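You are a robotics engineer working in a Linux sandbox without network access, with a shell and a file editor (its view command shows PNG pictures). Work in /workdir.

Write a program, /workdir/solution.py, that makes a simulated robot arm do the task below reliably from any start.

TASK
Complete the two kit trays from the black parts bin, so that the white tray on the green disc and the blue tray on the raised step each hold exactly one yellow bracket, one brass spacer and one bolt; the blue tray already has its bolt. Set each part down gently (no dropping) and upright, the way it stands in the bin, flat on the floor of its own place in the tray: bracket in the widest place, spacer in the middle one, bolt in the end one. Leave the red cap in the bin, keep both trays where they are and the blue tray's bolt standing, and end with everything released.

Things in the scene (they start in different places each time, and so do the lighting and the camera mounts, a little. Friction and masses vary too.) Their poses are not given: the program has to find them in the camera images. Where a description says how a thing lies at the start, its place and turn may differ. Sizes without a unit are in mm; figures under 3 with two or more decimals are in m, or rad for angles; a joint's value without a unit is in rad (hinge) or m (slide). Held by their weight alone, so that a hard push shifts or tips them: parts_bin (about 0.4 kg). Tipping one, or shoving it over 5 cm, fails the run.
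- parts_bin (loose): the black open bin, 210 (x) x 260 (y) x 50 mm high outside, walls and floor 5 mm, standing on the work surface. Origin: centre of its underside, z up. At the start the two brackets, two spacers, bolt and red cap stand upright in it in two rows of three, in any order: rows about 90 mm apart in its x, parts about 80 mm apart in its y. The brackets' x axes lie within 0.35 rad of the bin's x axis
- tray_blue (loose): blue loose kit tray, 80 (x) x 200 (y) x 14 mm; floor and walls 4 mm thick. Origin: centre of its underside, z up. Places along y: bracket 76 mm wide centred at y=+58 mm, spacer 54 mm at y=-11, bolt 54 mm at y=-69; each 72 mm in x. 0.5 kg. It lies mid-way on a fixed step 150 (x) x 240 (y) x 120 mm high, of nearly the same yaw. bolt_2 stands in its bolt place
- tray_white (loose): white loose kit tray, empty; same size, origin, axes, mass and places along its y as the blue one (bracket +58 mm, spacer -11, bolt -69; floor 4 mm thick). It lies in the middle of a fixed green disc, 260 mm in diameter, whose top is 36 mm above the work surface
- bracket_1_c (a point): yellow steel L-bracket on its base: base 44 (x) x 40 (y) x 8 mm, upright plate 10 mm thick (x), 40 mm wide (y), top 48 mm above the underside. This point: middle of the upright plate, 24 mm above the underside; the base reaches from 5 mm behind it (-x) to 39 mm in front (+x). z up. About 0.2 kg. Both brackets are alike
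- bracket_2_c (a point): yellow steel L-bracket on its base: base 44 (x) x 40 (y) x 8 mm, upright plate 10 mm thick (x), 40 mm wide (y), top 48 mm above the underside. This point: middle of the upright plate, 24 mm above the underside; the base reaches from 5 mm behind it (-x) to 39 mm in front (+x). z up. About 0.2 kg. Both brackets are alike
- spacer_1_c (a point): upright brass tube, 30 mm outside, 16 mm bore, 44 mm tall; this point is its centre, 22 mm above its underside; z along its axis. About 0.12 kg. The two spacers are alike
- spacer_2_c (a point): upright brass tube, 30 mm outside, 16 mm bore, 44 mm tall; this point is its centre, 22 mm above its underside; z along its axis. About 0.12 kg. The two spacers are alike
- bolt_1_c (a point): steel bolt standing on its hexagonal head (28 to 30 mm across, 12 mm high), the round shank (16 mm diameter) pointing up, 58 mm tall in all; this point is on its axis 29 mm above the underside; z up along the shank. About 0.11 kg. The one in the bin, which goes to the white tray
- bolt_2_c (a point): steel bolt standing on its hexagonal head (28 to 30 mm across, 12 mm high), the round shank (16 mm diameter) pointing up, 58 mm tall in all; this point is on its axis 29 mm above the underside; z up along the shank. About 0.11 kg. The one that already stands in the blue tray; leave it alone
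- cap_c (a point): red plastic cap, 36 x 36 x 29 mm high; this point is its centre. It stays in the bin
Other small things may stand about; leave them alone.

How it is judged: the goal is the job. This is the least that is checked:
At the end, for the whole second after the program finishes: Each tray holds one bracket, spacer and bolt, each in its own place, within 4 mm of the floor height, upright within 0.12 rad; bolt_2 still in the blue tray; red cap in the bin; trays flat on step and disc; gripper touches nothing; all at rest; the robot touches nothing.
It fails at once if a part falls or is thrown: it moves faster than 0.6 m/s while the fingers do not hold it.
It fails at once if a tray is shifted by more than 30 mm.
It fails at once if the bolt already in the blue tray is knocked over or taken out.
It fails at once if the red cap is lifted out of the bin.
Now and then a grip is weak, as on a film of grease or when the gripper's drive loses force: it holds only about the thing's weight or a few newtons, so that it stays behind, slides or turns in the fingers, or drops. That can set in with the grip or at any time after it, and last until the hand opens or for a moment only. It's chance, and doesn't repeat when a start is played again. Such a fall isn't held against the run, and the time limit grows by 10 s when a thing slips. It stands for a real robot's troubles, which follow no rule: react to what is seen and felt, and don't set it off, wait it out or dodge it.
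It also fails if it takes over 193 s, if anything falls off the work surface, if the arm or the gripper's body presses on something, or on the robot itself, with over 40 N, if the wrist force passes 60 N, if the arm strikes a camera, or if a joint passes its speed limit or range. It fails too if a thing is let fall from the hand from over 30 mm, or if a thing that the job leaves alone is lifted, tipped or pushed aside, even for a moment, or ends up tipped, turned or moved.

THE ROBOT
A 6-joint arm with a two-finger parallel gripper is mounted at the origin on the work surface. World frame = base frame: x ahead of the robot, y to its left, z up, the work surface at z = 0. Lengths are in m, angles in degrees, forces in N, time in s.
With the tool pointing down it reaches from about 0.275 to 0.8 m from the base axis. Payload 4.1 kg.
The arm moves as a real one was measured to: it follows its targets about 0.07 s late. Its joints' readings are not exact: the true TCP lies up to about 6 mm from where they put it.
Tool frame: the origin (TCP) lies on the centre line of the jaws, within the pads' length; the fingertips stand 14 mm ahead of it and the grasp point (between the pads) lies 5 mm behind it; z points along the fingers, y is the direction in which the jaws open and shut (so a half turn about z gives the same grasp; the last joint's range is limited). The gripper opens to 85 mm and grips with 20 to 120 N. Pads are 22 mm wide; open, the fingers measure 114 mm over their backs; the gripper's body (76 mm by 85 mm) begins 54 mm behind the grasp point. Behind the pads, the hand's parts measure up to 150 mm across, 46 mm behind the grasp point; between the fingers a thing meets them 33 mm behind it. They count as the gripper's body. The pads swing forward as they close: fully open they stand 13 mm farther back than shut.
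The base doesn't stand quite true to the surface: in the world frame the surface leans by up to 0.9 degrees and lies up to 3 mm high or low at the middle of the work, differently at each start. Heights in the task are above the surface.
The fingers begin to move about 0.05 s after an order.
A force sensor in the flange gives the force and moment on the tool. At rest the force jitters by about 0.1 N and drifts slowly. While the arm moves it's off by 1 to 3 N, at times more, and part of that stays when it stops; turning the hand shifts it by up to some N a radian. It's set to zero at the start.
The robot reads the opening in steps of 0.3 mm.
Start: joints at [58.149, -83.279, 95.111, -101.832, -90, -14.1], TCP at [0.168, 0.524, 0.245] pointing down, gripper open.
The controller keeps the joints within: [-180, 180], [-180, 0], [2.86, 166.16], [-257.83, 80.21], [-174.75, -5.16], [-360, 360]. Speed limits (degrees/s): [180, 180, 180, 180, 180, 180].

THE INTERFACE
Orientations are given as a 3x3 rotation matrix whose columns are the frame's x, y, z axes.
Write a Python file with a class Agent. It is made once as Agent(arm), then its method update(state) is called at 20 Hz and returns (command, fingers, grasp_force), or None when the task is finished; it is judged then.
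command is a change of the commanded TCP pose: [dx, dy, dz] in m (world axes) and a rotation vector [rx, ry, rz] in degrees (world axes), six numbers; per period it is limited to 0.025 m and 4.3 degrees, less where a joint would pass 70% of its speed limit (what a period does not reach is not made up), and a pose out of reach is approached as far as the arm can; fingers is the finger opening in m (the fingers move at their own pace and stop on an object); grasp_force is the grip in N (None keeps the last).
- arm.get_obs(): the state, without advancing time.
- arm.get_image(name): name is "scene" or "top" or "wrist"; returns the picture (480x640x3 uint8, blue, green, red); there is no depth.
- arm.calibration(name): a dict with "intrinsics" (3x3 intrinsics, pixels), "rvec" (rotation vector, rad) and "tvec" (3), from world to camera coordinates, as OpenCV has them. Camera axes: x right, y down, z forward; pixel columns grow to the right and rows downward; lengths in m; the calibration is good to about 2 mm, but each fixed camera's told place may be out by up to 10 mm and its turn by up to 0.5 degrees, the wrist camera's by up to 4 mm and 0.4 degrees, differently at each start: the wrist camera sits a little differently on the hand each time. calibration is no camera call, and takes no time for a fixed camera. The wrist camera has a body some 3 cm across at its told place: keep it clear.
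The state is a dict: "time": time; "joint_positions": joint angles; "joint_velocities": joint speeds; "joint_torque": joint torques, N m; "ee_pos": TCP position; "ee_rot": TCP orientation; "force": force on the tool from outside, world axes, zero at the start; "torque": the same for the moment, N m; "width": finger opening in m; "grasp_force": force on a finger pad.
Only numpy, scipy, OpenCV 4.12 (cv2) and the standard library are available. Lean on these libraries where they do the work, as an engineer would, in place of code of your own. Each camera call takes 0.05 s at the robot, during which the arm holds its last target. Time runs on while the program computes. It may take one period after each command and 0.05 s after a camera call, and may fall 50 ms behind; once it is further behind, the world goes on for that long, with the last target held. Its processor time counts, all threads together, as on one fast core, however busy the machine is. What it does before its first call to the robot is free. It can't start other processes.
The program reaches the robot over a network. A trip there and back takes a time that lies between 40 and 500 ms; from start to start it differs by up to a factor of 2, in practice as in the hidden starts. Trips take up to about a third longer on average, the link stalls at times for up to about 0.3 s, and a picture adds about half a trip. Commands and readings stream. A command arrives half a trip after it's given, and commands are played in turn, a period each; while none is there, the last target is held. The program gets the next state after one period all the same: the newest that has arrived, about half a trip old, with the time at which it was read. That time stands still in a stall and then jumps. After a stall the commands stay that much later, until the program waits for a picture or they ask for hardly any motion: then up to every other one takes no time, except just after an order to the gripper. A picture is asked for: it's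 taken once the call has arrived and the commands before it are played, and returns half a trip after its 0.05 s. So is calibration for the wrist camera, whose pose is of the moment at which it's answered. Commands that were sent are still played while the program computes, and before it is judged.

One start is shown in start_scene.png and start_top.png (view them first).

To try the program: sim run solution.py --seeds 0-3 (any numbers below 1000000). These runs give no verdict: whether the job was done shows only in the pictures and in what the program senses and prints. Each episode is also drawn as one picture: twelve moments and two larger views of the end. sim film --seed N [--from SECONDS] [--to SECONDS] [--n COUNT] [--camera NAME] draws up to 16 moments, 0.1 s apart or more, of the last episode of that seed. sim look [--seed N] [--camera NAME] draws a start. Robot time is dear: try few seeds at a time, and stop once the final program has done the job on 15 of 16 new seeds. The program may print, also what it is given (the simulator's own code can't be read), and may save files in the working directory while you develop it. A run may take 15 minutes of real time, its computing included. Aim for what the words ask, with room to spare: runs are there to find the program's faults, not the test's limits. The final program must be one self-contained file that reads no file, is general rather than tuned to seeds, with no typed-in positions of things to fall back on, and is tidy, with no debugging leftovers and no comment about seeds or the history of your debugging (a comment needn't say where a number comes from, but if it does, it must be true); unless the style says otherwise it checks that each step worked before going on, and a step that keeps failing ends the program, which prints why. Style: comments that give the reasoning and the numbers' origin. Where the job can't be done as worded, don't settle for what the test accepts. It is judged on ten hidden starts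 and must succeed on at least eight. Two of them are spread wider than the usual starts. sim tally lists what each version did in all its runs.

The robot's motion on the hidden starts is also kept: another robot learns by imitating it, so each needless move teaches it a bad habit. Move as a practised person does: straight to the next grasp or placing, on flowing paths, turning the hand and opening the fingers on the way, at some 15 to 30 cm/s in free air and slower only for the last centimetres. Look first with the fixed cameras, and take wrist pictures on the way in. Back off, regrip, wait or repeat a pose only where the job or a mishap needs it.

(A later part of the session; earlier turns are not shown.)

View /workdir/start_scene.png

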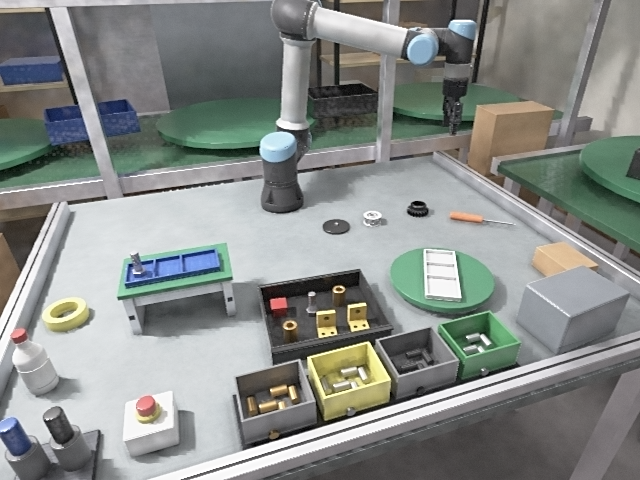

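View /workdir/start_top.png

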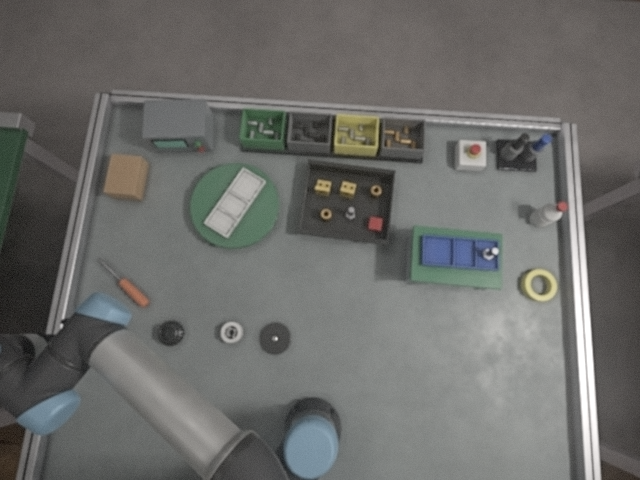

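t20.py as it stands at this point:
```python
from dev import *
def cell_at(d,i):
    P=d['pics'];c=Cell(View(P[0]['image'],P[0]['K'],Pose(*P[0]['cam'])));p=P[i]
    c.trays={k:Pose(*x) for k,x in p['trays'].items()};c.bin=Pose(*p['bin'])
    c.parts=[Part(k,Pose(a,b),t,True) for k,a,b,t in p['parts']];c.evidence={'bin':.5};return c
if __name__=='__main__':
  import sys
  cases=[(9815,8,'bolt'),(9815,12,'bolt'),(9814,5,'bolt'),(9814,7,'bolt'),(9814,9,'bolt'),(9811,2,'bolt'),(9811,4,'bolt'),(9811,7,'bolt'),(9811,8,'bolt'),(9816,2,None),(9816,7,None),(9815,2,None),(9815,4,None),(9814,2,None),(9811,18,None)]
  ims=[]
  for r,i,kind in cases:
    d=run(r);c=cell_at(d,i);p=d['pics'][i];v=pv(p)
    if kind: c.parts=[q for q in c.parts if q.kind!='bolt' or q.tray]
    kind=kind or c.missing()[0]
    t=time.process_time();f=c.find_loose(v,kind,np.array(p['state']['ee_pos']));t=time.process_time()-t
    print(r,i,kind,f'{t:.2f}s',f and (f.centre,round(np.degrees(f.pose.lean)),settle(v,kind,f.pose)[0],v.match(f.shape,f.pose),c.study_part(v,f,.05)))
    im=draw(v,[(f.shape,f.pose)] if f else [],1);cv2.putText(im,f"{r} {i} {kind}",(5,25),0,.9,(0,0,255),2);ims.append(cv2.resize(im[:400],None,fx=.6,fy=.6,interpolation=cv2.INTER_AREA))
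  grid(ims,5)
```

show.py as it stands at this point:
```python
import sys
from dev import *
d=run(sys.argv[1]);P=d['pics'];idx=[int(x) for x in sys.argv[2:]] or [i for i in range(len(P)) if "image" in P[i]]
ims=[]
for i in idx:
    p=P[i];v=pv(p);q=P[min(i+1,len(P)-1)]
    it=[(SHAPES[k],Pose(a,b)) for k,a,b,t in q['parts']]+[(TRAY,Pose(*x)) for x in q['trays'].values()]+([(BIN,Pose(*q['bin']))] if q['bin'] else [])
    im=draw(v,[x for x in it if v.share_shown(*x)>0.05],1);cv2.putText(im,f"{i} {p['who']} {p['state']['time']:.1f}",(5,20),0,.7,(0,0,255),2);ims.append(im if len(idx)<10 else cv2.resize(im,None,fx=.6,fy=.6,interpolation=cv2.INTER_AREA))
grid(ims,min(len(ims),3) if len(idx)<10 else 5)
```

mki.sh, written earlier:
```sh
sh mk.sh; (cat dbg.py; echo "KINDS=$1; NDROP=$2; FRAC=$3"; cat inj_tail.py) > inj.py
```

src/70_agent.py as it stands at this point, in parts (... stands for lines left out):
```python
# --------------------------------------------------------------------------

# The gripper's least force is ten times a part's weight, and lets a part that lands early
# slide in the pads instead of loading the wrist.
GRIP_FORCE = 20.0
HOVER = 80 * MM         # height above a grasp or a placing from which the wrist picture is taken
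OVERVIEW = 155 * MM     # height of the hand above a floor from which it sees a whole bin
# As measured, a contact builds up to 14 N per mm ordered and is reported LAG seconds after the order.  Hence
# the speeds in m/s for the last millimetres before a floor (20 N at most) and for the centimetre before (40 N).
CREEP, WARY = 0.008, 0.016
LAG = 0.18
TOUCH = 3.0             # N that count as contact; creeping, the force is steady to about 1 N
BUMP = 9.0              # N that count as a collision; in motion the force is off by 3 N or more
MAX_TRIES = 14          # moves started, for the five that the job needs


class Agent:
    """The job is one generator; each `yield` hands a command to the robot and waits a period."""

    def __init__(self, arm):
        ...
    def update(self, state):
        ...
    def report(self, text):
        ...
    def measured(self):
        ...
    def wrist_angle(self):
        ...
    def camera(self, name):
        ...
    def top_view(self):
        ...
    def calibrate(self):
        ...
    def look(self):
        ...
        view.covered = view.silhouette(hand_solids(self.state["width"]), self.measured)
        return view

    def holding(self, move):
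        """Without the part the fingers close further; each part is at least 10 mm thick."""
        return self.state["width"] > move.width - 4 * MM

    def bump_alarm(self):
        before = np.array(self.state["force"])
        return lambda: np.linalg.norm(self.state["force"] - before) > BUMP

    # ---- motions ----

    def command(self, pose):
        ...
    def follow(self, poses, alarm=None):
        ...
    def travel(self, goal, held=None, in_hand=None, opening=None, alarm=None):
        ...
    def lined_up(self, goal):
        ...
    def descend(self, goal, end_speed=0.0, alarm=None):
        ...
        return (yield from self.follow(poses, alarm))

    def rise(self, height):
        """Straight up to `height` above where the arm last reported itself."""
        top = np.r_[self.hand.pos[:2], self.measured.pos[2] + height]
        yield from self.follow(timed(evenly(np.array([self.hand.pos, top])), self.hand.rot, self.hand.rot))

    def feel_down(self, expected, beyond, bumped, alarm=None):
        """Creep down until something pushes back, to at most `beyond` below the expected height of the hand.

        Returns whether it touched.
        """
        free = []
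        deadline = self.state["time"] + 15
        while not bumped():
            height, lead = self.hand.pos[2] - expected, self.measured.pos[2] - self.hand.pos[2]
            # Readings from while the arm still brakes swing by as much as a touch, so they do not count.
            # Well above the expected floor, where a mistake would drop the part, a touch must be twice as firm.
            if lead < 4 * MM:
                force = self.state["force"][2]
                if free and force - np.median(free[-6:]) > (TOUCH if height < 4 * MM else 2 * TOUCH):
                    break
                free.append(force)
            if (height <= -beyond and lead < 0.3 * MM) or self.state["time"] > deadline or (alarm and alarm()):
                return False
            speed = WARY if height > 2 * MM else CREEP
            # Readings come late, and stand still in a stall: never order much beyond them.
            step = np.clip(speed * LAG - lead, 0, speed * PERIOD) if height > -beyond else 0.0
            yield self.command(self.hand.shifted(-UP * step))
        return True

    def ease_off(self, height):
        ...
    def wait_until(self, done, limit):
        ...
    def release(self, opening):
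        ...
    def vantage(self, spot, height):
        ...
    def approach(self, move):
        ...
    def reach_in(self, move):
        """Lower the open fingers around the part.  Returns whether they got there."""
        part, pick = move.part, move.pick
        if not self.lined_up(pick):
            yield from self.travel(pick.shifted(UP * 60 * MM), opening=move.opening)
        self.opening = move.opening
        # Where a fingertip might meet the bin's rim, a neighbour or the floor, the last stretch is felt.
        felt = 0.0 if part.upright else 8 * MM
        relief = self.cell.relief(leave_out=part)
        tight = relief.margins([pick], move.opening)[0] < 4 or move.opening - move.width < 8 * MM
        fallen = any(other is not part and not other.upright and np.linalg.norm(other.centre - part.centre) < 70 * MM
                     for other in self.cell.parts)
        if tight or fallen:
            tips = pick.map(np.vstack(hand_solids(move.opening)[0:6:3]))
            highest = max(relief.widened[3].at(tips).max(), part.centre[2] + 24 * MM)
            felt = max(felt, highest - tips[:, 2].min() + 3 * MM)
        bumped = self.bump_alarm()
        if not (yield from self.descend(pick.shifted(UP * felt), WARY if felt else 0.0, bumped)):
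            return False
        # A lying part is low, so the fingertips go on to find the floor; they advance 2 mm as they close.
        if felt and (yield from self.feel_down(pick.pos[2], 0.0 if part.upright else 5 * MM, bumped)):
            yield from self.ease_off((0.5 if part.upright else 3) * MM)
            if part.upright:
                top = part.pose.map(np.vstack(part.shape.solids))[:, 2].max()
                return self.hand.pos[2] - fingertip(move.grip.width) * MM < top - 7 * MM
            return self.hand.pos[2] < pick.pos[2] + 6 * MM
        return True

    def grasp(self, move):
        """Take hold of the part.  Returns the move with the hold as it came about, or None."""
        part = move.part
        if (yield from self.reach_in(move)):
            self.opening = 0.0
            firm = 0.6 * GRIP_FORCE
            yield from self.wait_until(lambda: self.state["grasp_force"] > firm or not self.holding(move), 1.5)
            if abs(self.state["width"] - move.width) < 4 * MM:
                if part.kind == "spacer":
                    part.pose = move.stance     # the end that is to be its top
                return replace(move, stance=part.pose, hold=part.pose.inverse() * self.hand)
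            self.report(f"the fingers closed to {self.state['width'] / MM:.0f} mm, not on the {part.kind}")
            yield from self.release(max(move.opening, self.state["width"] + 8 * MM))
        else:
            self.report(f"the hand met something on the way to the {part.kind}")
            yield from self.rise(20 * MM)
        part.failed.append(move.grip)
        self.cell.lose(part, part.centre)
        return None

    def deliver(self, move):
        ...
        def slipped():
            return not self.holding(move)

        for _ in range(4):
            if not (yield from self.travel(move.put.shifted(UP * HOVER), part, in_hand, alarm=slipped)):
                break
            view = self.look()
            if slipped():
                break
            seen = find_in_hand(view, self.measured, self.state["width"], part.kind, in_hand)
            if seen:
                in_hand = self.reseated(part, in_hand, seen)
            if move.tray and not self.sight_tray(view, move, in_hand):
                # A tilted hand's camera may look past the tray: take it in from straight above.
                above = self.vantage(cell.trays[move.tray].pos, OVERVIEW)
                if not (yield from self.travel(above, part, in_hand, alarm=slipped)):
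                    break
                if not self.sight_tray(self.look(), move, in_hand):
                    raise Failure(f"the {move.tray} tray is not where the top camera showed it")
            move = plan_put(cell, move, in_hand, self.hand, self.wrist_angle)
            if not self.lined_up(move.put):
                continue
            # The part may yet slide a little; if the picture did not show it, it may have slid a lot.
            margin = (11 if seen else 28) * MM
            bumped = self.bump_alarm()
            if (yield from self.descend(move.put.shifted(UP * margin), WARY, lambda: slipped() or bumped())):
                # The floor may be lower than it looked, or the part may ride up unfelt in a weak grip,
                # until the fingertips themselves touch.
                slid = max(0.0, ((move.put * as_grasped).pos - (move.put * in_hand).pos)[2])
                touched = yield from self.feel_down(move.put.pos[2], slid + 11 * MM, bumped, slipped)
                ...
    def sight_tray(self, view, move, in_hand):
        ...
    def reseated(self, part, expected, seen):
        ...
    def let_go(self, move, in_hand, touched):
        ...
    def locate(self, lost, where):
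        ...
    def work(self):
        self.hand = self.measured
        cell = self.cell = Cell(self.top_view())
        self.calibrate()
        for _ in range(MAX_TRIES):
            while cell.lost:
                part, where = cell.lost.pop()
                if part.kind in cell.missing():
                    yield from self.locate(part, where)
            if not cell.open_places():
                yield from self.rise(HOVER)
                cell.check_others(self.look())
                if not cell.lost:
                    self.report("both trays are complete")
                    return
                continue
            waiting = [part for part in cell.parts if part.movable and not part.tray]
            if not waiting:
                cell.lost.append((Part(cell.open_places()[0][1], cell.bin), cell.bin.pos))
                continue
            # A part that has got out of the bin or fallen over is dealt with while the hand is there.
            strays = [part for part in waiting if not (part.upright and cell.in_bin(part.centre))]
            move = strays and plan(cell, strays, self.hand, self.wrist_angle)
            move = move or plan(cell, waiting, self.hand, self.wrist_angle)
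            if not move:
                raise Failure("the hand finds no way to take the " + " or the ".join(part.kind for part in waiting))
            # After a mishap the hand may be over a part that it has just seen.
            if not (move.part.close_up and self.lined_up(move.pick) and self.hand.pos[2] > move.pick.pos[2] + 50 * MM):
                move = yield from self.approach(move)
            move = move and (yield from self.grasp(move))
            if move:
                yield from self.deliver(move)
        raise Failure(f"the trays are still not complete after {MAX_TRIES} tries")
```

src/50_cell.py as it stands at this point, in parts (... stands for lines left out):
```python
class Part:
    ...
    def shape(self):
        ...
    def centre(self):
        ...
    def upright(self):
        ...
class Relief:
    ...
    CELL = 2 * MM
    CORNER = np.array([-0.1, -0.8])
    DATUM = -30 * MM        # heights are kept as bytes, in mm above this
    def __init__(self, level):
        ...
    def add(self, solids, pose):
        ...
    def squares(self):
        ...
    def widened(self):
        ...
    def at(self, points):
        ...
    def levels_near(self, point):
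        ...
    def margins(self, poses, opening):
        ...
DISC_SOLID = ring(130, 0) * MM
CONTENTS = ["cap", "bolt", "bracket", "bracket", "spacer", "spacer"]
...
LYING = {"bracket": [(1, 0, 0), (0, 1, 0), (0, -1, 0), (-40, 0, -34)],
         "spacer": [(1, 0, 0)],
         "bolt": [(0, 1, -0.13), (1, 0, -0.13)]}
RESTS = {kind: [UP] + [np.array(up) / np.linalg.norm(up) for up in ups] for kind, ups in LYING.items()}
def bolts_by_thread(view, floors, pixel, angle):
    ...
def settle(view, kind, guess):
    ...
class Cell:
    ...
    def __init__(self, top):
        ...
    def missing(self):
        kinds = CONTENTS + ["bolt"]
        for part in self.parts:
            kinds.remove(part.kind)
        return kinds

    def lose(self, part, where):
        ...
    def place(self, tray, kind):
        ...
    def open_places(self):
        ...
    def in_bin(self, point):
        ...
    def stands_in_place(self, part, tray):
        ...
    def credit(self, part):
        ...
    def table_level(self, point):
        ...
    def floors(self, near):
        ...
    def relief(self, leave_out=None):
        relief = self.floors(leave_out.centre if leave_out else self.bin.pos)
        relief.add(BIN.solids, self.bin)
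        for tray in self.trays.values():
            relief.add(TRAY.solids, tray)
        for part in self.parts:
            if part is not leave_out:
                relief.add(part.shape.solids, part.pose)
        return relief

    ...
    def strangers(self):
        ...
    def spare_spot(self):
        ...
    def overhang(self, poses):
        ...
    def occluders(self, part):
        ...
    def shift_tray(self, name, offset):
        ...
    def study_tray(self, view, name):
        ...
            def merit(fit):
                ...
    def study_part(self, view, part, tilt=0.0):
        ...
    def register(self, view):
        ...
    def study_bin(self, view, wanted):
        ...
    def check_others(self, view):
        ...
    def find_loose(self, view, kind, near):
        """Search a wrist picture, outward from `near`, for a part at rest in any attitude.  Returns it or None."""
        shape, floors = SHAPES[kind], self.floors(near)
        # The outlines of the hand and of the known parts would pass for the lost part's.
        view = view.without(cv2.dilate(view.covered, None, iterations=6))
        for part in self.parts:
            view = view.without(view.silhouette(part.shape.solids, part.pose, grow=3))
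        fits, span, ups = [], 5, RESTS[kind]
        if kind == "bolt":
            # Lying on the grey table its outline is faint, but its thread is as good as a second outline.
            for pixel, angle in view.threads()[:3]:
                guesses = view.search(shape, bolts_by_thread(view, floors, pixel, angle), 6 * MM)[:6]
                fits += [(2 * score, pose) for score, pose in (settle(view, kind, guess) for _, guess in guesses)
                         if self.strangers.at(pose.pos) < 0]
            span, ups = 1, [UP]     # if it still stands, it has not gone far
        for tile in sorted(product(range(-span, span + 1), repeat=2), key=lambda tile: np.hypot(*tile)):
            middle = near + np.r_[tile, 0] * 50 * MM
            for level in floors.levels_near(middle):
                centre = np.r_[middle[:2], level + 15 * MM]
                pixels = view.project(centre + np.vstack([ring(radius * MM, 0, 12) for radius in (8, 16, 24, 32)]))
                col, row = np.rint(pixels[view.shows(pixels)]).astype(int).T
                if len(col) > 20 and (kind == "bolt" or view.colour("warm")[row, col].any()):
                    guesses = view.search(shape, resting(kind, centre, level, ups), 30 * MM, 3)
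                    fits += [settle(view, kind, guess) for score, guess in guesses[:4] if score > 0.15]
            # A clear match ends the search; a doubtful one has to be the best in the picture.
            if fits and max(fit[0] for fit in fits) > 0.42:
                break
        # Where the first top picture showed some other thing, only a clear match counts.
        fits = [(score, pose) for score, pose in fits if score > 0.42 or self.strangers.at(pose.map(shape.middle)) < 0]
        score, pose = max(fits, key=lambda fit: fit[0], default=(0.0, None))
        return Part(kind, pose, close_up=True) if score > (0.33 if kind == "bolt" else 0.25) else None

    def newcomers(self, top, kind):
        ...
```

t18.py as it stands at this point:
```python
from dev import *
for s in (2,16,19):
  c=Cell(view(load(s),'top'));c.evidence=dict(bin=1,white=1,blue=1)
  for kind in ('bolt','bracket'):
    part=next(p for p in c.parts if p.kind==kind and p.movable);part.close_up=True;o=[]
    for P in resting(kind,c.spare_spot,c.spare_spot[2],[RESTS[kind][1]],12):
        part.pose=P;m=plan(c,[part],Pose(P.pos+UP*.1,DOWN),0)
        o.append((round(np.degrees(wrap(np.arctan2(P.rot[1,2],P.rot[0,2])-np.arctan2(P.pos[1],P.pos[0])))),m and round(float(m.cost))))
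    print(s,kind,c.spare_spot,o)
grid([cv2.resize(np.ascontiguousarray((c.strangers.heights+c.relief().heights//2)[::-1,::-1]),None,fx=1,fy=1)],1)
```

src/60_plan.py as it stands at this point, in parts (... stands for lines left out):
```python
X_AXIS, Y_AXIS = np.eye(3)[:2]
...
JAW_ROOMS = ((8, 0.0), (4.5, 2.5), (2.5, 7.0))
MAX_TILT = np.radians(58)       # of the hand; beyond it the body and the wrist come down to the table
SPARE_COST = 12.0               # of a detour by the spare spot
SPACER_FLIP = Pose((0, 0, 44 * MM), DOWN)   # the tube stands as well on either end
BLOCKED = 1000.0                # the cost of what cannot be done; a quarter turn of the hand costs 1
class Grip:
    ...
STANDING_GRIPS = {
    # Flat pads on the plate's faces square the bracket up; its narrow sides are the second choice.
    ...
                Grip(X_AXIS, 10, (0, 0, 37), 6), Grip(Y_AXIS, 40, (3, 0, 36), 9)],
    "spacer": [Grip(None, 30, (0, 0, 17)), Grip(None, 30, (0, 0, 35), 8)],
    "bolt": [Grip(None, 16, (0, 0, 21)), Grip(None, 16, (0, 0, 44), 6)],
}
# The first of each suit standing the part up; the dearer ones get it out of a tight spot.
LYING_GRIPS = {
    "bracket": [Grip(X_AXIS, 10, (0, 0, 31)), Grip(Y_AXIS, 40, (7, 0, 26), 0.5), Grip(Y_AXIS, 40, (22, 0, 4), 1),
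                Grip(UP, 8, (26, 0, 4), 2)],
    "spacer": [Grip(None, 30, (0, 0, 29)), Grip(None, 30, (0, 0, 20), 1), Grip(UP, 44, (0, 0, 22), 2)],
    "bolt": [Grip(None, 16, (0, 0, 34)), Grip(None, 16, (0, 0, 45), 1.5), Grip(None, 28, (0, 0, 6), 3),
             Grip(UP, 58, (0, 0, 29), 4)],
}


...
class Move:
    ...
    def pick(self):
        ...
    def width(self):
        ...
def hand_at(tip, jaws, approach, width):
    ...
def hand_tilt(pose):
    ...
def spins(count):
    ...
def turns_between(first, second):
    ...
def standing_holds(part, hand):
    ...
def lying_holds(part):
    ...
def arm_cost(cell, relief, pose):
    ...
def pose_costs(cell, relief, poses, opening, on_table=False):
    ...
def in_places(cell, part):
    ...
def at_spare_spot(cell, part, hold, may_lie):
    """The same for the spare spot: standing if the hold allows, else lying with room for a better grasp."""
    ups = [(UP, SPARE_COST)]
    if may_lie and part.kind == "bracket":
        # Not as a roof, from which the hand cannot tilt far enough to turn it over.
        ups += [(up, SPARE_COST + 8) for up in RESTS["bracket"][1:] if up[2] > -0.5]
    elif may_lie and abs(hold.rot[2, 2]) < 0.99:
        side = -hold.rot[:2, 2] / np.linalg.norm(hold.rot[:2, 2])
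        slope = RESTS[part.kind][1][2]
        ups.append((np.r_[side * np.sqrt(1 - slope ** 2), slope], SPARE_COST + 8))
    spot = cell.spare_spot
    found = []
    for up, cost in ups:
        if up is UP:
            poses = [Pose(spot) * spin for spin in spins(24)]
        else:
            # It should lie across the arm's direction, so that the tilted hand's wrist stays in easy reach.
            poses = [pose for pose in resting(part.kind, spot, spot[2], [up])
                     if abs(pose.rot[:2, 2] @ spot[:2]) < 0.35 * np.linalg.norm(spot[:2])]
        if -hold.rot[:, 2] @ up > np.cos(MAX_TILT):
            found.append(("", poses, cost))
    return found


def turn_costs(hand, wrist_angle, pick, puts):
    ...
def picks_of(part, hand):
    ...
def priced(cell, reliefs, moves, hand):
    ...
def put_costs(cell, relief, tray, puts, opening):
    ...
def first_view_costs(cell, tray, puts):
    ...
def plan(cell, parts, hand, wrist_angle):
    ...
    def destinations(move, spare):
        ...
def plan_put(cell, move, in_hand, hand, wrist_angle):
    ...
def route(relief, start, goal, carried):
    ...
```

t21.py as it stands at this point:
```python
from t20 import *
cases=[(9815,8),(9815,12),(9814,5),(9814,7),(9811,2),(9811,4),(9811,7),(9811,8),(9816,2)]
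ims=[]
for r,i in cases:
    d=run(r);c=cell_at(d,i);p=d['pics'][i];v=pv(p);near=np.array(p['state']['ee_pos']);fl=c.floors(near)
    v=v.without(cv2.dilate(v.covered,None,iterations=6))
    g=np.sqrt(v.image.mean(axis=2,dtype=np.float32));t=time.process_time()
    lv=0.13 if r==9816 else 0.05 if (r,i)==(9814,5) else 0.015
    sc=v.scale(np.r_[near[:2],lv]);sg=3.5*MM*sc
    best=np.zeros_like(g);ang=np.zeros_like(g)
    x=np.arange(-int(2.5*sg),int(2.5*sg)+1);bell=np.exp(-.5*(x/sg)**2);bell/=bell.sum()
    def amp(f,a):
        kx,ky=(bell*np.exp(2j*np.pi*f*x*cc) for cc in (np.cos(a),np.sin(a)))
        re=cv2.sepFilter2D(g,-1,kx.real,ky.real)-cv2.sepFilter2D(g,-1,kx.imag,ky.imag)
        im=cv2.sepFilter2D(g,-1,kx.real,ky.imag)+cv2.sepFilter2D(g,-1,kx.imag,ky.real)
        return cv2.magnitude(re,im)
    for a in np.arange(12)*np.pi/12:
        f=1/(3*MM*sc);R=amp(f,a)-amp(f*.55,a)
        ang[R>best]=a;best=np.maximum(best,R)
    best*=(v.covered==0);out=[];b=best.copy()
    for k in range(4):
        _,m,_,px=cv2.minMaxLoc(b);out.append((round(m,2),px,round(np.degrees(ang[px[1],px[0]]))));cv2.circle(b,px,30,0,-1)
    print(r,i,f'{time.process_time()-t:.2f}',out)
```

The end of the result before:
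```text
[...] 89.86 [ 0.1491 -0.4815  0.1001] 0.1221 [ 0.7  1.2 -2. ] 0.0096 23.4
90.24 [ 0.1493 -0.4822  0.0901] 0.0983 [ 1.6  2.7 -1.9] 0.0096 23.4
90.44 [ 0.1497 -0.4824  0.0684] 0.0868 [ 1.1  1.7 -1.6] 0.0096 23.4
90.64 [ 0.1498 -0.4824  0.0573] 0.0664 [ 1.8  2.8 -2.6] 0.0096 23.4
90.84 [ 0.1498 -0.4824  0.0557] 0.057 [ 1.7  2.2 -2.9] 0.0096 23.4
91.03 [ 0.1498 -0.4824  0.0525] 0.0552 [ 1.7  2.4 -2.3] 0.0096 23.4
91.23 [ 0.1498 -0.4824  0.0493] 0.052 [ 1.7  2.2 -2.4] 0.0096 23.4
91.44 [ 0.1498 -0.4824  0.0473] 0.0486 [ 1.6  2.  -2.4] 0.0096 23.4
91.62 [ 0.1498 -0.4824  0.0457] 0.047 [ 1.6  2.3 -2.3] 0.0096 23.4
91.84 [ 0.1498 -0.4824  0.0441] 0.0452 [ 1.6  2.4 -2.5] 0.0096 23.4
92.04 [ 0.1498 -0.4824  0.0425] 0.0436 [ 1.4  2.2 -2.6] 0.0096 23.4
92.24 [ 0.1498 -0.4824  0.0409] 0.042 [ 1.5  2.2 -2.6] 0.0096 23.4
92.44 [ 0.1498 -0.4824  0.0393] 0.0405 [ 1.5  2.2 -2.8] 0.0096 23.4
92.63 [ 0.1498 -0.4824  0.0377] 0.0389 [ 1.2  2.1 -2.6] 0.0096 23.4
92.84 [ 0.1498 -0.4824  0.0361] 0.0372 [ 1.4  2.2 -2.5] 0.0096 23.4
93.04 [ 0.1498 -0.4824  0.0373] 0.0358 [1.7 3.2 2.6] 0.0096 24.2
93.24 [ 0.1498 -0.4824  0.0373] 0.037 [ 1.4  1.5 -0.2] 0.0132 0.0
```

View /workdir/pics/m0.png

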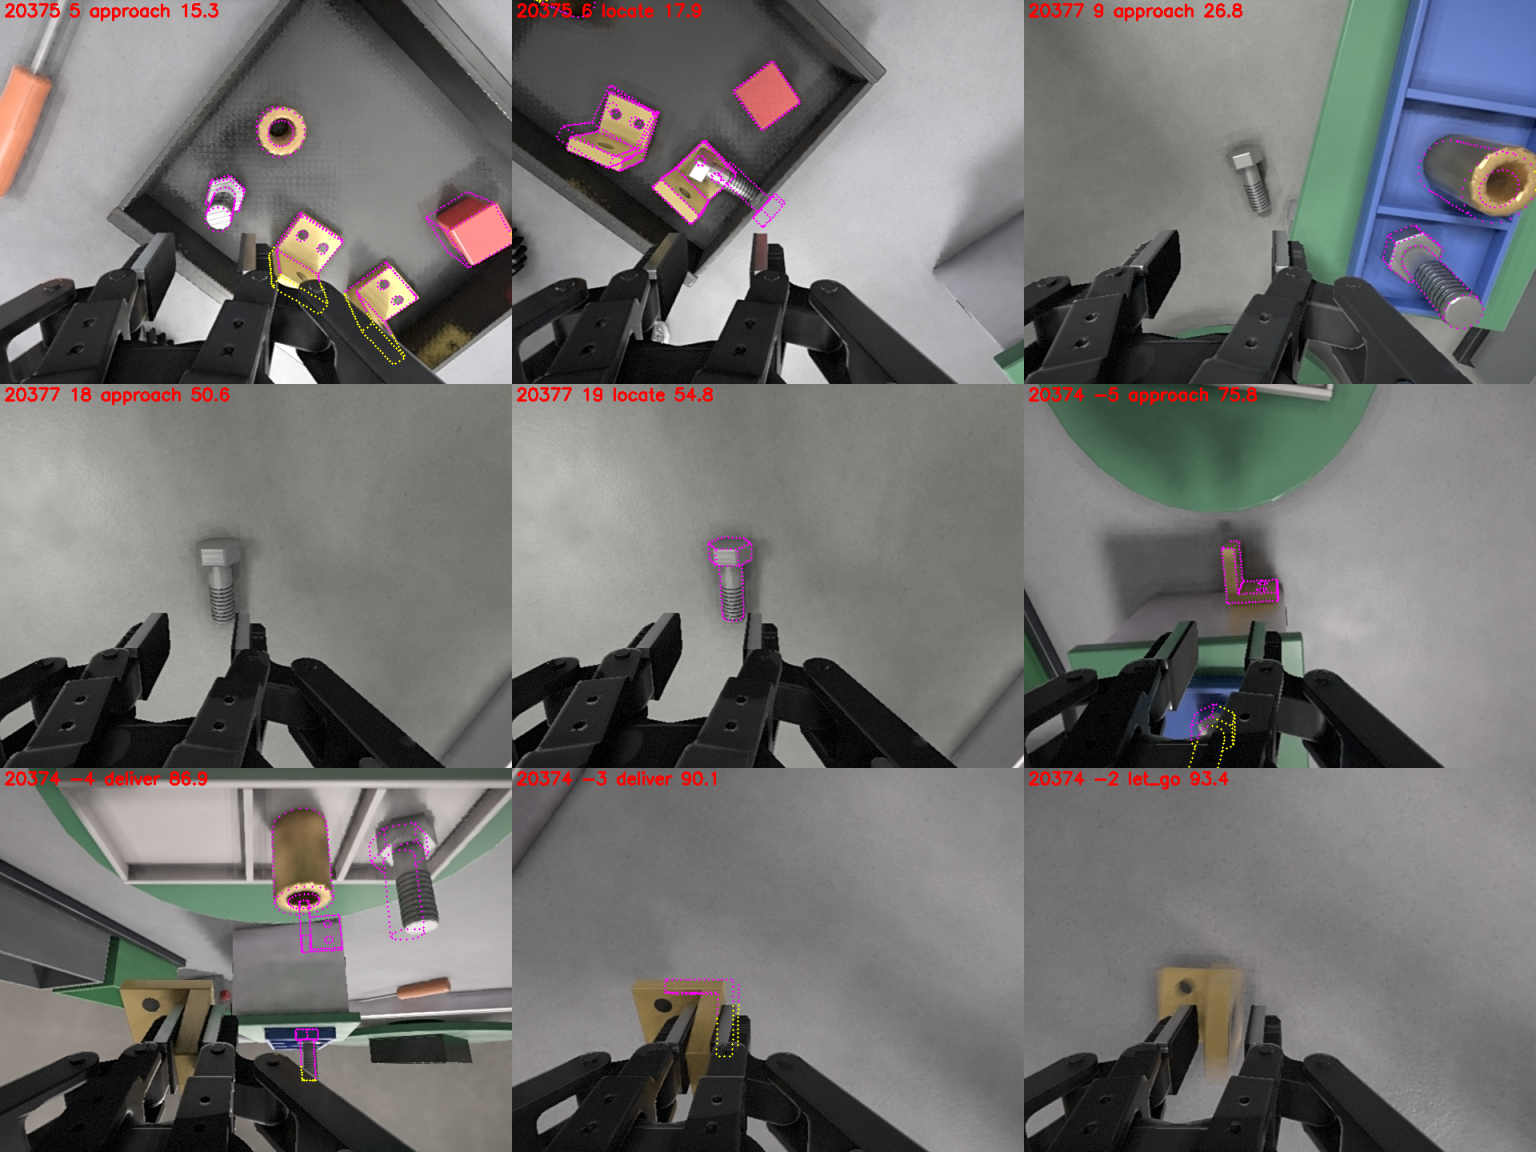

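```bash
cd /workdir && cat > sub.py <<'E'
def sub(f,*pairs):
    s=open('src/'+f).read()
    for a,b in pairs:
        assert a in s,a
        s=s.replace(a,b)
    open('src/'+f,'w').write(s)
E
python3 - <<'E'
from sub import sub
s=open('src/70_agent.py').read()
a=s.index('        # Where a fingertip might meet');b=s.index('    def grasp(self')
s=s[:a]+'''        # Between the heights `first` and `last` above the pick a fingertip might land on something: that
        # stretch is felt.  Beside a lying part it is the floor, whose height is only known to about 8 mm.
        first, last = (0.0, 0.0) if part.upright else (12 * MM, -5 * MM)
        relief = self.cell.relief(leave_out=part)
        tight = relief.margins([pick], move.opening)[0] < 4 or move.opening - move.width < 8 * MM
        fallen = any(other is not part and not other.upright and np.linalg.norm(other.centre - part.centre) < 70 * MM
                     for other in self.cell.parts)
        top = part.pose.map(np.vstack(part.shape.solids))[:, 2].max()
        if tight or fallen:
            fingers = pick.map(np.vstack(hand_solids(move.opening)[0:6:3]))
            tops = np.r_[relief.widened[3].at(fingers), top] - fingers[:, 2].min()
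            first = max(first, tops.max() + 3 * MM)
            if part.upright and not fallen:
                last = max(0.0, tops[tops > 0].min() - 5 * MM)
        bumped = self.bump_alarm()
        if not (yield from self.descend(pick.shifted(UP * first), CREEP if first else 0.0, bumped)):
            return False
        if not (first and (yield from self.feel_down(pick.pos[2], -last, CREEP, bumped))):
            return last <= 0 or (yield from self.descend(pick, alarm=bumped))
        if part.upright:
            # Stopped early, the grip still does if the pads have 7 mm of the part between them.
            yield from self.ease_off(0.5 * MM)
            return self.hand.pos[2] - fingertip(move.grip.width) * MM < top - 7 * MM
        # The fingertips advance 2 mm as they close.  If the floor is higher than it looked, so is the part.
        yield from self.ease_off(3 * MM)
        higher = max(0.0, self.hand.pos[2] - pick.pos[2])
        if higher < 12 * MM:
            part.pose, move.stance = part.pose.shifted(UP * higher), move.stance.shifted(UP * higher)
        return higher < 12 * MM

'''+s[b:]
open('src/70_agent.py','w').write(s)
sub('70_agent.py',
('''    def feel_down(self, expected, beyond, bumped, alarm=None):
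        """Creep down until something pushes back, to at most `beyond` below the expected height of the hand.

        Returns whether it touched.''','''    def feel_down(self, expected, beyond, early_speed, bumped, alarm=None):
        """Creep down until something pushes back, to at most `beyond` below the expected height of the hand.

        Until 2 mm above that height it goes at `early_speed`.  Returns whether it touched.'''),
("speed = WARY if height > 2 * MM else CREEP","speed = early_speed if height > 2 * MM else CREEP"),
("slid + 11 * MM, bumped, slipped)","slid + 11 * MM, WARY, bumped, slipped)"),
('''# As measured, a contact builds up to 14 N per mm ordered and is reported LAG seconds after the order.  Hence
# the speeds in m/s for the last millimetres before a floor (20 N at most) and for the centimetre before (40 N).
''','''# As measured, a contact is reported LAG seconds after the order and builds up to 14 N per mm ordered through a
# held part, 30 N per mm on the fingertips.  These speeds in m/s keep it near 40 N at worst, of the 60 N allowed:
# CREEP on the fingertips, WARY through a part.
'''),
('''            firm = 0.6 * GRIP_FORCE
            yield from self.wait_until(lambda: self.state["grasp_force"] > firm or not self.holding(move), 1.5)
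            if abs(self.state["width"] - move.width) < 4 * MM:
''','''            yield from self.wait_until(lambda: self.gripping(move) or not self.holding(move), 1.2)
            if abs(self.state["width"] - move.width) < 4 * MM:
'''),
('''    def bump_alarm(self):''','''    def gripping(self, move):
        """The pads also feel a floor, so their force only counts once they have closed to the part's width."""
        return self.state["width"] < move.width + 2 * MM and self.state["grasp_force"] > 0.6 * GRIP_FORCE

    def bump_alarm(self):'''),
('MAX_TRIES = 14          #','MAX_TRIES = 16          #'),
('''            # A part that has got out of the bin or fallen over is dealt with while the hand is there.
            strays = [part for part in waiting if not (part.upright and cell.in_bin(part.centre))]
            move = strays and plan(cell, strays, self.hand, self.wrist_angle)
''','''            # A part that has got out of the bin or fallen over is dealt with while the hand is there.
            # If that has just failed twice, the others go first: they may be what is in the way.
            first = [part for part in waiting if (part.upright and cell.in_bin(part.centre)) == (misses >= 2)]
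            move = first and plan(cell, first, self.hand, self.wrist_angle)
'''),
('''            move = move and (yield from self.grasp(move))
''','''            move = move and (yield from self.grasp(move))
            misses = 0 if move else misses + 1
'''),
('''        self.calibrate()
        for _''','''        self.calibrate()
        misses = 0
        for _'''))
sub('50_cell.py',
('''        # The outlines of the hand and of the known parts would pass for the lost part's.
''','''        # The outlines of the hand and of the known parts would pass for the lost part's.
        # Only the bolt is told from the others by its colour, even where it lies on one.
'''),
('''        for part in self.parts:
            view = view.without(view.silhouette(part.shape.solids, part.pose, grow=3))
        fits, span''','''        for part in self.parts:
            if kind != "bolt" or part.kind in ("bolt", "cap"):
                view = view.without(view.silhouette(part.shape.solids, part.pose, grow=3))
        fits, span'''))
E
sed -i 's/(9815,12,.bolt.),/(20375,6,"bolt"),(20375,8,"bolt"),(9815,12,"bolt"),/; s/,(9814,9,.bolt.)//; s/(9811,7,.bolt.),//' t20.py; python3 t20.py | cut -c1-150
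```

```text
9815 8 bolt 0.55s (array([ 0.6394, -0.0387,  0.0086]), 97, np.float64(0.3893486196603134), np.float64(0.539888858795166), True)
20375 6 bolt 0.60s (array([0.4201, 0.2841, 0.0132]), 93, np.float64(0.338985043140454), np.float64(0.5212917327880859), True)
20375 8 bolt 0.65s (array([0.4198, 0.2849, 0.014 ]), 97, np.float64(0.27274589195624604), np.float64(0.48052820563316345), True)
9815 12 bolt 0.62s (array([ 0.6393, -0.0415,  0.0081]), 97, np.float64(0.24864364502685474), np.float64(0.5324120294788609), True)
9814 5 bolt 0.66s (array([ 0.4617, -0.1288,  0.046 ]), 81, np.float64(0.28660888142530894), np.float64(0.465931236743927), True)
9814 7 bolt 0.26s None
9811 2 bolt 0.55s (array([ 0.5484, -0.2306,  0.0059]), 97, np.float64(0.31702836766901576), np.float64(0.4849131107330322), True)
9811 4 bolt 0.62s (array([ 0.5496, -0.2233,  0.002 ]), 96, np.float64(0.30610264913614316), np.float64(0.4561947286128998), True)
9811 8 bolt 0.63s (array([ 0.5461, -0.2306,  0.0114]), 97, np.float64(0.46236281665035506), np.float64(0.580801784992218), True)
9816 2 bolt 0.63s (array([ 0.5201, -0.0022,  0.1318]), 99, np.float64(0.40911302286598783), np.float64(0.5344817638397217), True)
9816 7 spacer 1.14s (array([ 0.6349, -0.2299,  0.0423]), 90, np.float64(0.4038268773794158), np.float64(0.5685509443283081), True)
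9815 2 spacer 0.89s None
9815 4 spacer 0.31s (array([0.7242, 0.2754, 0.0171]), 0, np.float64(0.6611347475840574), np.float64(0.7810829877853394), True)
9814 2 spacer 0.66s (array([ 0.4459, -0.2095,  0.0174]), 0, np.float64(0.5249119605641717), np.float64(0.7308555841445923), True)
9811 18 spacer 0.45s (array([0.4557, 0.154 , 0.0062]), 90, np.float64(0.4237306324407868), np.float64(0.6006230115890503), True)
```

```bash
cd /workdir && sh mki.sh "('bolt','bracket')" 2 "(0.05,0.98)"; sed -i 's/^LIMIT *= *75/LIMIT = 100/' inj.py; sim run inj.py --seeds 31,32,33 2>&1 | grep -v drawn
```

```text
seed 31: ran (94.66 s, 2.38 s of it while the program computed)
  peaks (forces smoothed over 0.04 s; joint_speed as a share of its limit): {'wrist_N': 31.01, 'joint_speed': 0.52}
  printed:
    log 32033
       7.8 s  the spacer has slid 9 mm and turned 1 degrees
      11.6 s     touch True -3.6 mm, tilt 0
      12.2 s  spacer set down in the white tray
      20.1 s  INJECT drop at [ 0.518 -0.268  0.201] frac 0.91
      20.7 s  the bolt slipped out of the fingers
      21.0 s  found the bolt lying
      22.3 s     lying grasp w16 at (0, 0, 34) open 32 cost 7.0 tilt 35 to 'white' part [ 0.595 -0.244  0.01 ] up [-0.99 -0.15  0.05]
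      30.0 s  the bolt has slid 3 mm and turned 11 degrees
      34.9 s     touch True -1.5 mm, tilt 35
      35.3 s  bolt set down for a new grasp
      36.8 s  no bolt where one was expected
      37.1 s  found the bolt lying
      37.6 s  no bolt where one was expected
      37.9 s  found the bolt lying
      47.9 s     touch True -0.6 mm, tilt 0
      48.3 s  spacer set down in the blue tray
      51.1 s     lying grasp w16 at (0, 0, 34) open 32 cost 6.6 tilt 45 to 'white' part [ 0.154 -0.457  0.005] up [-0.86  0.49 -0.13]
      61.7 s     touch True 4.6 mm, tilt 52
      62.1 s  bolt set down in the white tray
      67.3 s  INJECT drop at [0.429 0.206 0.185] frac 0.33
      67.9 s  the bracket slipped out of the fingers
      68.7 s  found the bracket lying
      70.3 s     lying grasp w40 at (22, 0, 4) open 56 cost 21.9 tilt 0 to '' part [0.38  0.19  0.016] up [ 1.  0. -0.]
      81.3 s     touch True -6.1 mm, tilt 0
      82.0 s  bracket set down for a new grasp
      83.0 s     lying grasp w40 at (7, 0, 26) open 56 cost 5.9 tilt 45 to 'white' part [ 0.15  -0.457  0.013] up [ 1.    0.01 -0.  ]
      90.6 s  the bracket has slid 6 mm and turned 1 degrees
      92.9 s     touch True -1.5 mm, tilt 45
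      93.3 s  bracket set down in the white tray
      93.3 s  stopping: TEST DONE
seed 32: ran (84.44 s, 2.58 s of it while the program computed)
  peaks (forces smoothed over 0.04 s; joint_speed as a share of its limit): {'wrist_N': 28.3, 'joint_speed': 0.47}
  printed:
    log 32035
       9.7 s     touch True 0.5 mm, tilt 0
      10.3 s  spacer set down in the white tray
      14.4 s  INJECT drop at [ 0.458 -0.001  0.174] frac 0.87
      14.9 s  the bolt slipped out of the fingers
      15.1 s  found the bolt lying
      16.2 s     lying grasp w16 at (0, 0, 45) open 32 cost 23.1 tilt 0 to '' part [0.501 0.081 0.046] up [-0.92  0.23 -0.33]
      25.2 s     touch True 1.6 mm, tilt 12
      25.7 s  bolt set down for a new grasp
      26.6 s     lying grasp w16 at (0, 0, 34) open 32 cost 6.2 tilt 45 to 'white' part [ 0.151 -0.501  0.005] up [-0.96  0.25 -0.16]
      32.5 s  the bolt slipped out of the fingers
      33.8 s  found the bolt lying
      34.4 s     lying grasp w16 at (0, 0, 34) open 32 cost 6.0 tilt 45 to 'white' part [ 0.151 -0.501  0.006] up [-0.96  0.25 -0.13]
      43.8 s     touch True 2.8 mm, tilt 53
      44.1 s  the bolt was not seen standing in its place
      46.1 s  found the bolt standing
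      49.0 s  the bolt has slid 0 mm and turned 3 degrees
      51.3 s     touch True -4.2 mm, tilt 1
      51.8 s  bolt set down in the white tray
      55.7 s  INJECT drop at [ 0.508 -0.003  0.172] frac 0.37
      56.3 s  the bracket slipped out of the fingers
      56.8 s  found the bracket lying
      57.8 s  found the bolt standing
      58.9 s     lying grasp w40 at (22, 0, 4) open 49 cost 25.2 tilt 2 to '' part [0.475 0.06  0.061] up [ 1.   -0.03  0.06]
      66.2 s  the bracket has slid 5 mm and turned 28 degrees
      69.6 s     touch True -6.4 mm, tilt 31
      70.0 s  bracket set down for a new grasp
      71.2 s     lying grasp w40 at (7, 0, 26) open 56 cost 6.1 tilt 54 to 'blue' part [ 0.155 -0.497  0.016] up [ 1.   -0.   -0.01]
      82.6 s     touch True 1.0 mm, tilt 37
      83.1 s  bracket set down in the blue tray
      83.1 s  stopping: TEST DONE
seed 33: ran (82.22 s, 1.93 s of it while the program computed)
  peaks (forces smoothed over 0.04 s; joint_speed as a share of its limit): {'wrist_N': 31.47, 'joint_speed': 0.51}
  printed:
    log 32034
       4.7 s  the spacer slipped out of the fingers
       5.2 s  found the spacer standing
      11.3 s     touch True 2.6 mm, tilt 0
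      11.9 s  spacer set down in the blue tray
      16.5 s  the spacer slipped out of the fingers
      17.1 s  found the spacer standing
      24.3 s     touch True 3.4 mm, tilt 0
      24.8 s  spacer set down in the white tray
      31.6 s  INJECT drop at [ 0.482 -0.251  0.168] frac 0.69
      32.4 s  the bolt slipped out of the fingers
      33.4 s  found the bolt lying
      40.1 s  INJECT drop at [ 0.511 -0.117  0.191] frac 0.64
      40.8 s  the bracket slipped out of the fingers
      41.6 s  found the bracket lying
      51.9 s     touch True 2.4 mm, tilt 0
      52.5 s  bracket set down in the white tray
      54.0 s     lying grasp w58 at (0, 0, 29) open 74 cost 57.4 tilt 19 to '' part [ 0.551 -0.284  0.004] up [-0.99  0.02 -0.13]
      66.5 s  the bolt has slid 5 mm and turned 1 degrees
      67.9 s     touch True 6.0 mm, tilt 7
      68.5 s  bolt set down for a new grasp
      69.4 s     lying grasp w16 at (0, 0, 34) open 32 cost 7.6 tilt 54 to 'white' part [ 0.155 -0.452  0.004] up [-0.94  0.33 -0.13]
      78.1 s  the bolt has slid 7 mm and turned 1 degrees
      80.1 s     touch True 0.2 mm, tilt 44
      80.7 s  bolt set down in the white tray
      80.7 s  stopping: the hand finds no way to take the bracket
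3 run
```

```bash
cd /workdir && python3 - <<'E'
from t20 import *
P=run(32034)['pics'];print([(i,p['who'],round(p['state']['time'],1)) for i,p in enumerate(P)])
i=[i for i,p in enumerate(P) if p['who']=='locate'][-1]
print(P[i+1]['parts'])
import os;os.system(f'python3 show.py 32034 {i-2} {i}')
E
```

View /workdir/pics/m0.png

```text
[(0, 'work', 0.0), (1, 'approach', 2.6), (2, 'locate', 5.2), (3, 'approach', 5.9), (4, 'deliver', 9.6), (5, 'let_go', 11.9), (6, 'approach', 14.7), (7, 'locate', 17.1), (8, 'approach', 17.8), (9, 'deliver', 22.6), (10, 'let_go', 24.8), (11, 'approach', 28.2), (12, 'locate', 33.4), (13, 'approach', 36.9), (14, 'locate', 41.6), (15, 'approach', 45.0), (16, 'deliver', 50.3), (17, 'let_go', 52.5), (18, 'approach', 54.0), (19, 'deliver', 66.5), (20, 'let_go', 68.5), (21, 'approach', 69.4), (22, 'deliver', 78.1), (23, 'let_go', 80.7), (24, 'main', 80.7)]
[('cap', array([ 0.3561,  0.4434, -0.0011]), array([[ 0.1423, -0.9898,  0.    ],
       [ 0.9898,  0.1423,  0.    ],
       [ 0.    ,  0.    ,  1.    ]]), ''), ('bracket', array([ 0.4476,  0.4383, -0.0012]), array([[-0.8244, -0.5661,  0.    ],
       [ 0.5661, -0.8244,  0.    ],
       [ 0.    ,  0.    ,  1.    ]]), ''), ('spacer', array([ 0.5872, -0.0893,  0.1158]), array([[ 0.6859,  0.7277, -0.0014],
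       [-0.7277,  0.6859,  0.0008],
       [ 0.0015,  0.0005,  1.    ]]), 'blue'), ('bolt', array([ 0.5912, -0.1393,  0.1151]), array([[ 0.7071, -0.7071,  0.    ],
       [ 0.7071,  0.7071,  0.    ],
       [ 0.    ,  0.    ,  1.    ]]), 'blue'), ('spacer', array([ 0.5537, -0.436 ,  0.0332]), array([[ 0.5936,  0.8043,  0.0258],
       [-0.8046,  0.5938,  0.0009],
       [-0.0146, -0.0213,  0.9997]]), 'white'), ('bolt', array([ 0.522 , -0.2814,  0.0076]), array([[-0.1216,  0.0674,  0.9903],
       [ 0.0082,  0.9977, -0.0669],
       [-0.9925,  0.    , -0.1219]]), ''), ('bracket', array([ 0.3613, -0.1732,  0.0264]), array([[-0.6426, -0.1244,  0.756 ],
       [-0.0805,  0.9922,  0.0948],
       [-0.7619,  0.    , -0.6476]]), '')]
```

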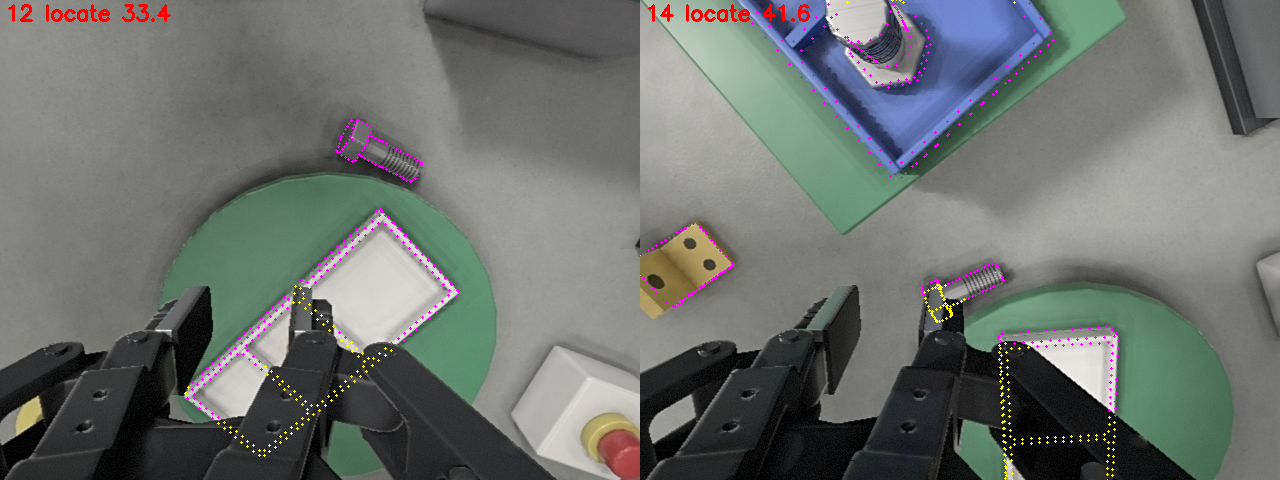

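```bash
cd /workdir && python3 - <<'E'
from sub import sub
sub('60_plan.py',
('''                Grip(UP, 8, (26, 0, 4), 2)],''','''                Grip(Y_AXIS, 40, (2, 0, 12), 1.5), Grip(UP, 8, (26, 0, 4), 2)],'''),
('''    if may_lie and part.kind == "bracket":
        # Not as a roof, from which the hand cannot tilt far enough to turn it over.
        ups += [(up, SPARE_COST + 8) for up in RESTS["bracket"][1:] if up[2] > -0.5]
''','''    if part.kind == "bracket":
        # From lying as a roof it is 130 degrees to upright, and the hand only manages 110.  Set on the
        # front edge of its base, it rocks back through the last 20 by itself.
        ups.append((turn(Y_AXIS * np.radians(-20)) @ UP, SPARE_COST + 6))
        ups += [(up, SPARE_COST + 8) for up in RESTS["bracket"][1:] if may_lie and up[2] > -0.5]
'''))
sub('70_agent.py',
('''            if not (move.part.close_up and self.lined_up(move.pick) and self.hand.pos[2] > move.pick.pos[2] + 50 * MM):
''','''            offset = self.hand.pos - move.part.centre
            if not (move.part.close_up and np.hypot(offset[0], offset[1]) < 30 * MM and 50 * MM < offset[2] < 0.14):
'''))
E
cat > t26.py <<'E'
from t20 import *
d=run(32034);c=cell_at(d,24);st=d['pics'][24]['state'];hand=Pose(st['ee_pos'],st['ee_rot'])
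b=[p for p in c.parts if p.kind=='bracket' and not p.tray][0]
for pose in [b.pose]+[p for xy in ((0.3,-0.1),(0.33,0.12),(0.4,-0.2),(.7,.1)) for p in resting('bracket',np.array(xy),c.table_level(np.r_[xy,0]),[RESTS['bracket'][-1]])[::6]]:
    b.pose=pose;t=time.process_time();m=plan(c,[b],hand,0)
    print(b.centre.round(2),round(pose.yaw,1),f'{time.process_time()-t:.2f}',m and (m.grip.point,round(m.cost,1),np.degrees(hand_tilt(m.pick)).round(),np.degrees(hand_tilt(m.put)).round(),m.tray,(m.put*m.hold.inverse()).rot[2].round(2)))
E
python3 t26.py
```

```text
[ 0.37 -0.17 -0.  ] -3.0 0.59 None
[ 0.3 -0.1 -0. ] 3.1 0.24 None
[ 0.3 -0.1 -0. ] -1.6 0.28 None
[ 0.3 -0.1 -0. ] -0.0 0.23 None
[ 0.3 -0.1 -0. ] 1.6 0.34 ((7, 0, 26), np.float64(26.6), np.float64(54.0), np.float64(56.0), '', array([-0.34,  0.  ,  0.94]))
[ 0.33  0.12 -0.  ] 3.1 0.36 ((7, 0, 26), np.float64(26.4), np.float64(54.0), np.float64(56.0), '', array([-0.34,  0.  ,  0.94]))
[ 0.33  0.12 -0.  ] -1.6 0.25 ((2, 0, 12), np.float64(33.3), np.float64(54.0), np.float64(56.0), '', array([-0.34,  0.  ,  0.94]))
[ 0.33  0.12 -0.  ] -0.0 0.28 None
[ 0.33  0.12 -0.  ] 1.6 0.24 None
[ 0.4 -0.2 -0. ] 3.1 0.23 None
[ 0.4 -0.2 -0. ] -1.6 0.59 ((2, 0, 12), np.float64(27.1), np.float64(54.0), np.float64(56.0), '', array([-0.34,  0.  ,  0.94]))
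[ 0.4 -0.2 -0. ] -0.0 0.24 None
[ 0.4 -0.2 -0. ] 1.6 0.57 ((7, 0, 26), np.float64(26.6), np.float64(54.0), np.float64(56.0), '', array([-0.34,  0.  ,  0.94]))
[ 0.7  0.1 -0. ] 3.1 0.16 None
[ 0.7  0.1 -0. ] -1.6 0.32 ((7, 0, 26), np.float64(34.1), np.float64(54.0), np.float64(56.0), '', array([-0.34,  0.  ,  0.94]))
[ 0.7  0.1 -0. ] -0.0 0.18 None
[ 0.7  0.1 -0. ] 1.6 0.32 None
```

```bash
cd /workdir && python3 - <<'E'
from sub import sub
sub('60_plan.py',
('''        ups += [(up, SPARE_COST + 8) for up in RESTS["bracket"][1:] if may_lie and up[2] > -0.5]
''','''        ups += [(up, SPARE_COST + (8 if up[2] > -0.5 else 16)) for up in RESTS["bracket"][1:] if may_lie]
'''))
E
cat >> t26.py <<'E'
print('at spare')
for pose in resting('bracket',c.spare_spot,c.spare_spot[2],[RESTS['bracket'][-1]]):
  if abs(pose.rot[:2, 2] @ c.spare_spot[:2]) < 0.35 * np.linalg.norm(c.spare_spot[:2]):
    b.pose=pose;m=plan(c,[b],hand,0);print(round(pose.yaw,1),m and (m.grip.point,round(m.cost,1),(m.put*m.hold.inverse()).rot[2].round(2)))
E
python3 t26.py | cut -c1-140
```

```text
[ 0.37 -0.17 -0.  ] -3.0 0.72 ((7, 0, 26), np.float64(29.2), np.float64(0.0), np.float64(0.0), '', array([-0.76,  0.  , -0.65]))
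[ 0.3 -0.1 -0. ] 3.1 0.43 ((7, 0, 26), np.float64(29.1), np.float64(0.0), np.float64(0.0), '', array([-0.76,  0.  , -0.65]))
[ 0.3 -0.1 -0. ] -1.6 0.50 ((7, 0, 26), np.float64(29.8), np.float64(0.0), np.float64(0.0), '', array([-0.76,  0.  , -0.65]))
[ 0.3 -0.1 -0. ] -0.0 0.42 ((7, 0, 26), np.float64(29.1), np.float64(0.0), np.float64(0.0), '', array([-0.76,  0.  , -0.65]))
[ 0.3 -0.1 -0. ] 1.6 0.56 ((7, 0, 26), np.float64(26.6), np.float64(54.0), np.float64(56.0), '', array([-0.34,  0.  ,  0.94]))
[ 0.33  0.12 -0.  ] 3.1 0.57 ((7, 0, 26), np.float64(26.4), np.float64(54.0), np.float64(56.0), '', array([-0.34,  0.  ,  0.94]))
[ 0.33  0.12 -0.  ] -1.6 0.42 ((2, 0, 12), np.float64(33.3), np.float64(54.0), np.float64(56.0), '', array([-0.34,  0.  ,  0.94]))
[ 0.33  0.12 -0.  ] -0.0 0.53 ((7, 0, 26), np.float64(29.1), np.float64(0.0), np.float64(0.0), '', array([-0.76,  0.  , -0.65]))
[ 0.33  0.12 -0.  ] 1.6 0.43 ((7, 0, 26), np.float64(37.8), np.float64(0.0), np.float64(0.0), '', array([-0.76,  0.  , -0.65]))
[ 0.4 -0.2 -0. ] 3.1 0.38 ((7, 0, 26), np.float64(29.1), np.float64(0.0), np.float64(0.0), '', array([-0.76,  0.  , -0.65]))
[ 0.4 -0.2 -0. ] -1.6 1.03 ((2, 0, 12), np.float64(27.1), np.float64(54.0), np.float64(56.0), '', array([-0.34,  0.  ,  0.94]))
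[ 0.4 -0.2 -0. ] -0.0 0.41 ((7, 0, 26), np.float64(29.1), np.float64(0.0), np.float64(0.0), '', array([-0.76,  0.  , -0.65]))
[ 0.4 -0.2 -0. ] 1.6 0.97 ((7, 0, 26), np.float64(26.6), np.float64(54.0), np.float64(56.0), '', array([-0.34,  0.  ,  0.94]))
[ 0.7  0.1 -0. ] 3.1 0.22 ((2, 0, 12), np.float64(30.1), np.float64(0.0), np.float64(0.0), '', array([-0.76,  0.  , -0.65]))
[ 0.7  0.1 -0. ] -1.6 0.50 ((7, 0, 26), np.float64(34.1), np.float64(54.0), np.float64(56.0), '', array([-0.34,  0.  ,  0.94]))
[ 0.7  0.1 -0. ] -0.0 0.22 ((2, 0, 12), np.float64(30.1), np.float64(0.0), np.float64(0.0), '', array([-0.76,  0.  , -0.65]))
[ 0.7  0.1 -0. ] 1.6 0.54 ((7, 0, 26), np.float64(38.3), np.float64(18.0), np.float64(18.0), '', array([-0.76,  0.  , -0.65]))
at spare
3.1 ((7, 0, 26), np.float64(26.4), array([-0.34,  0.  ,  0.94]))
-2.9 ((7, 0, 26), np.float64(26.5), array([-0.34,  0.  ,  0.94]))
-2.6 ((7, 0, 26), np.float64(26.5), array([-0.34,  0.  ,  0.94]))
-2.4 ((7, 0, 26), np.float64(26.5), array([-0.34,  0.  ,  0.94]))
-0.0 ((7, 0, 26), np.float64(25.6), array([-0.34,  0.  ,  0.94]))
0.3 ((7, 0, 26), np.float64(25.8), array([-0.34,  0.  ,  0.94]))
0.5 ((7, 0, 26), np.float64(25.9), array([-0.34,  0.  ,  0.94]))
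0.8 ((2, 0, 12), np.float64(27.1), array([-0.34,  0.  ,  0.94]))
```

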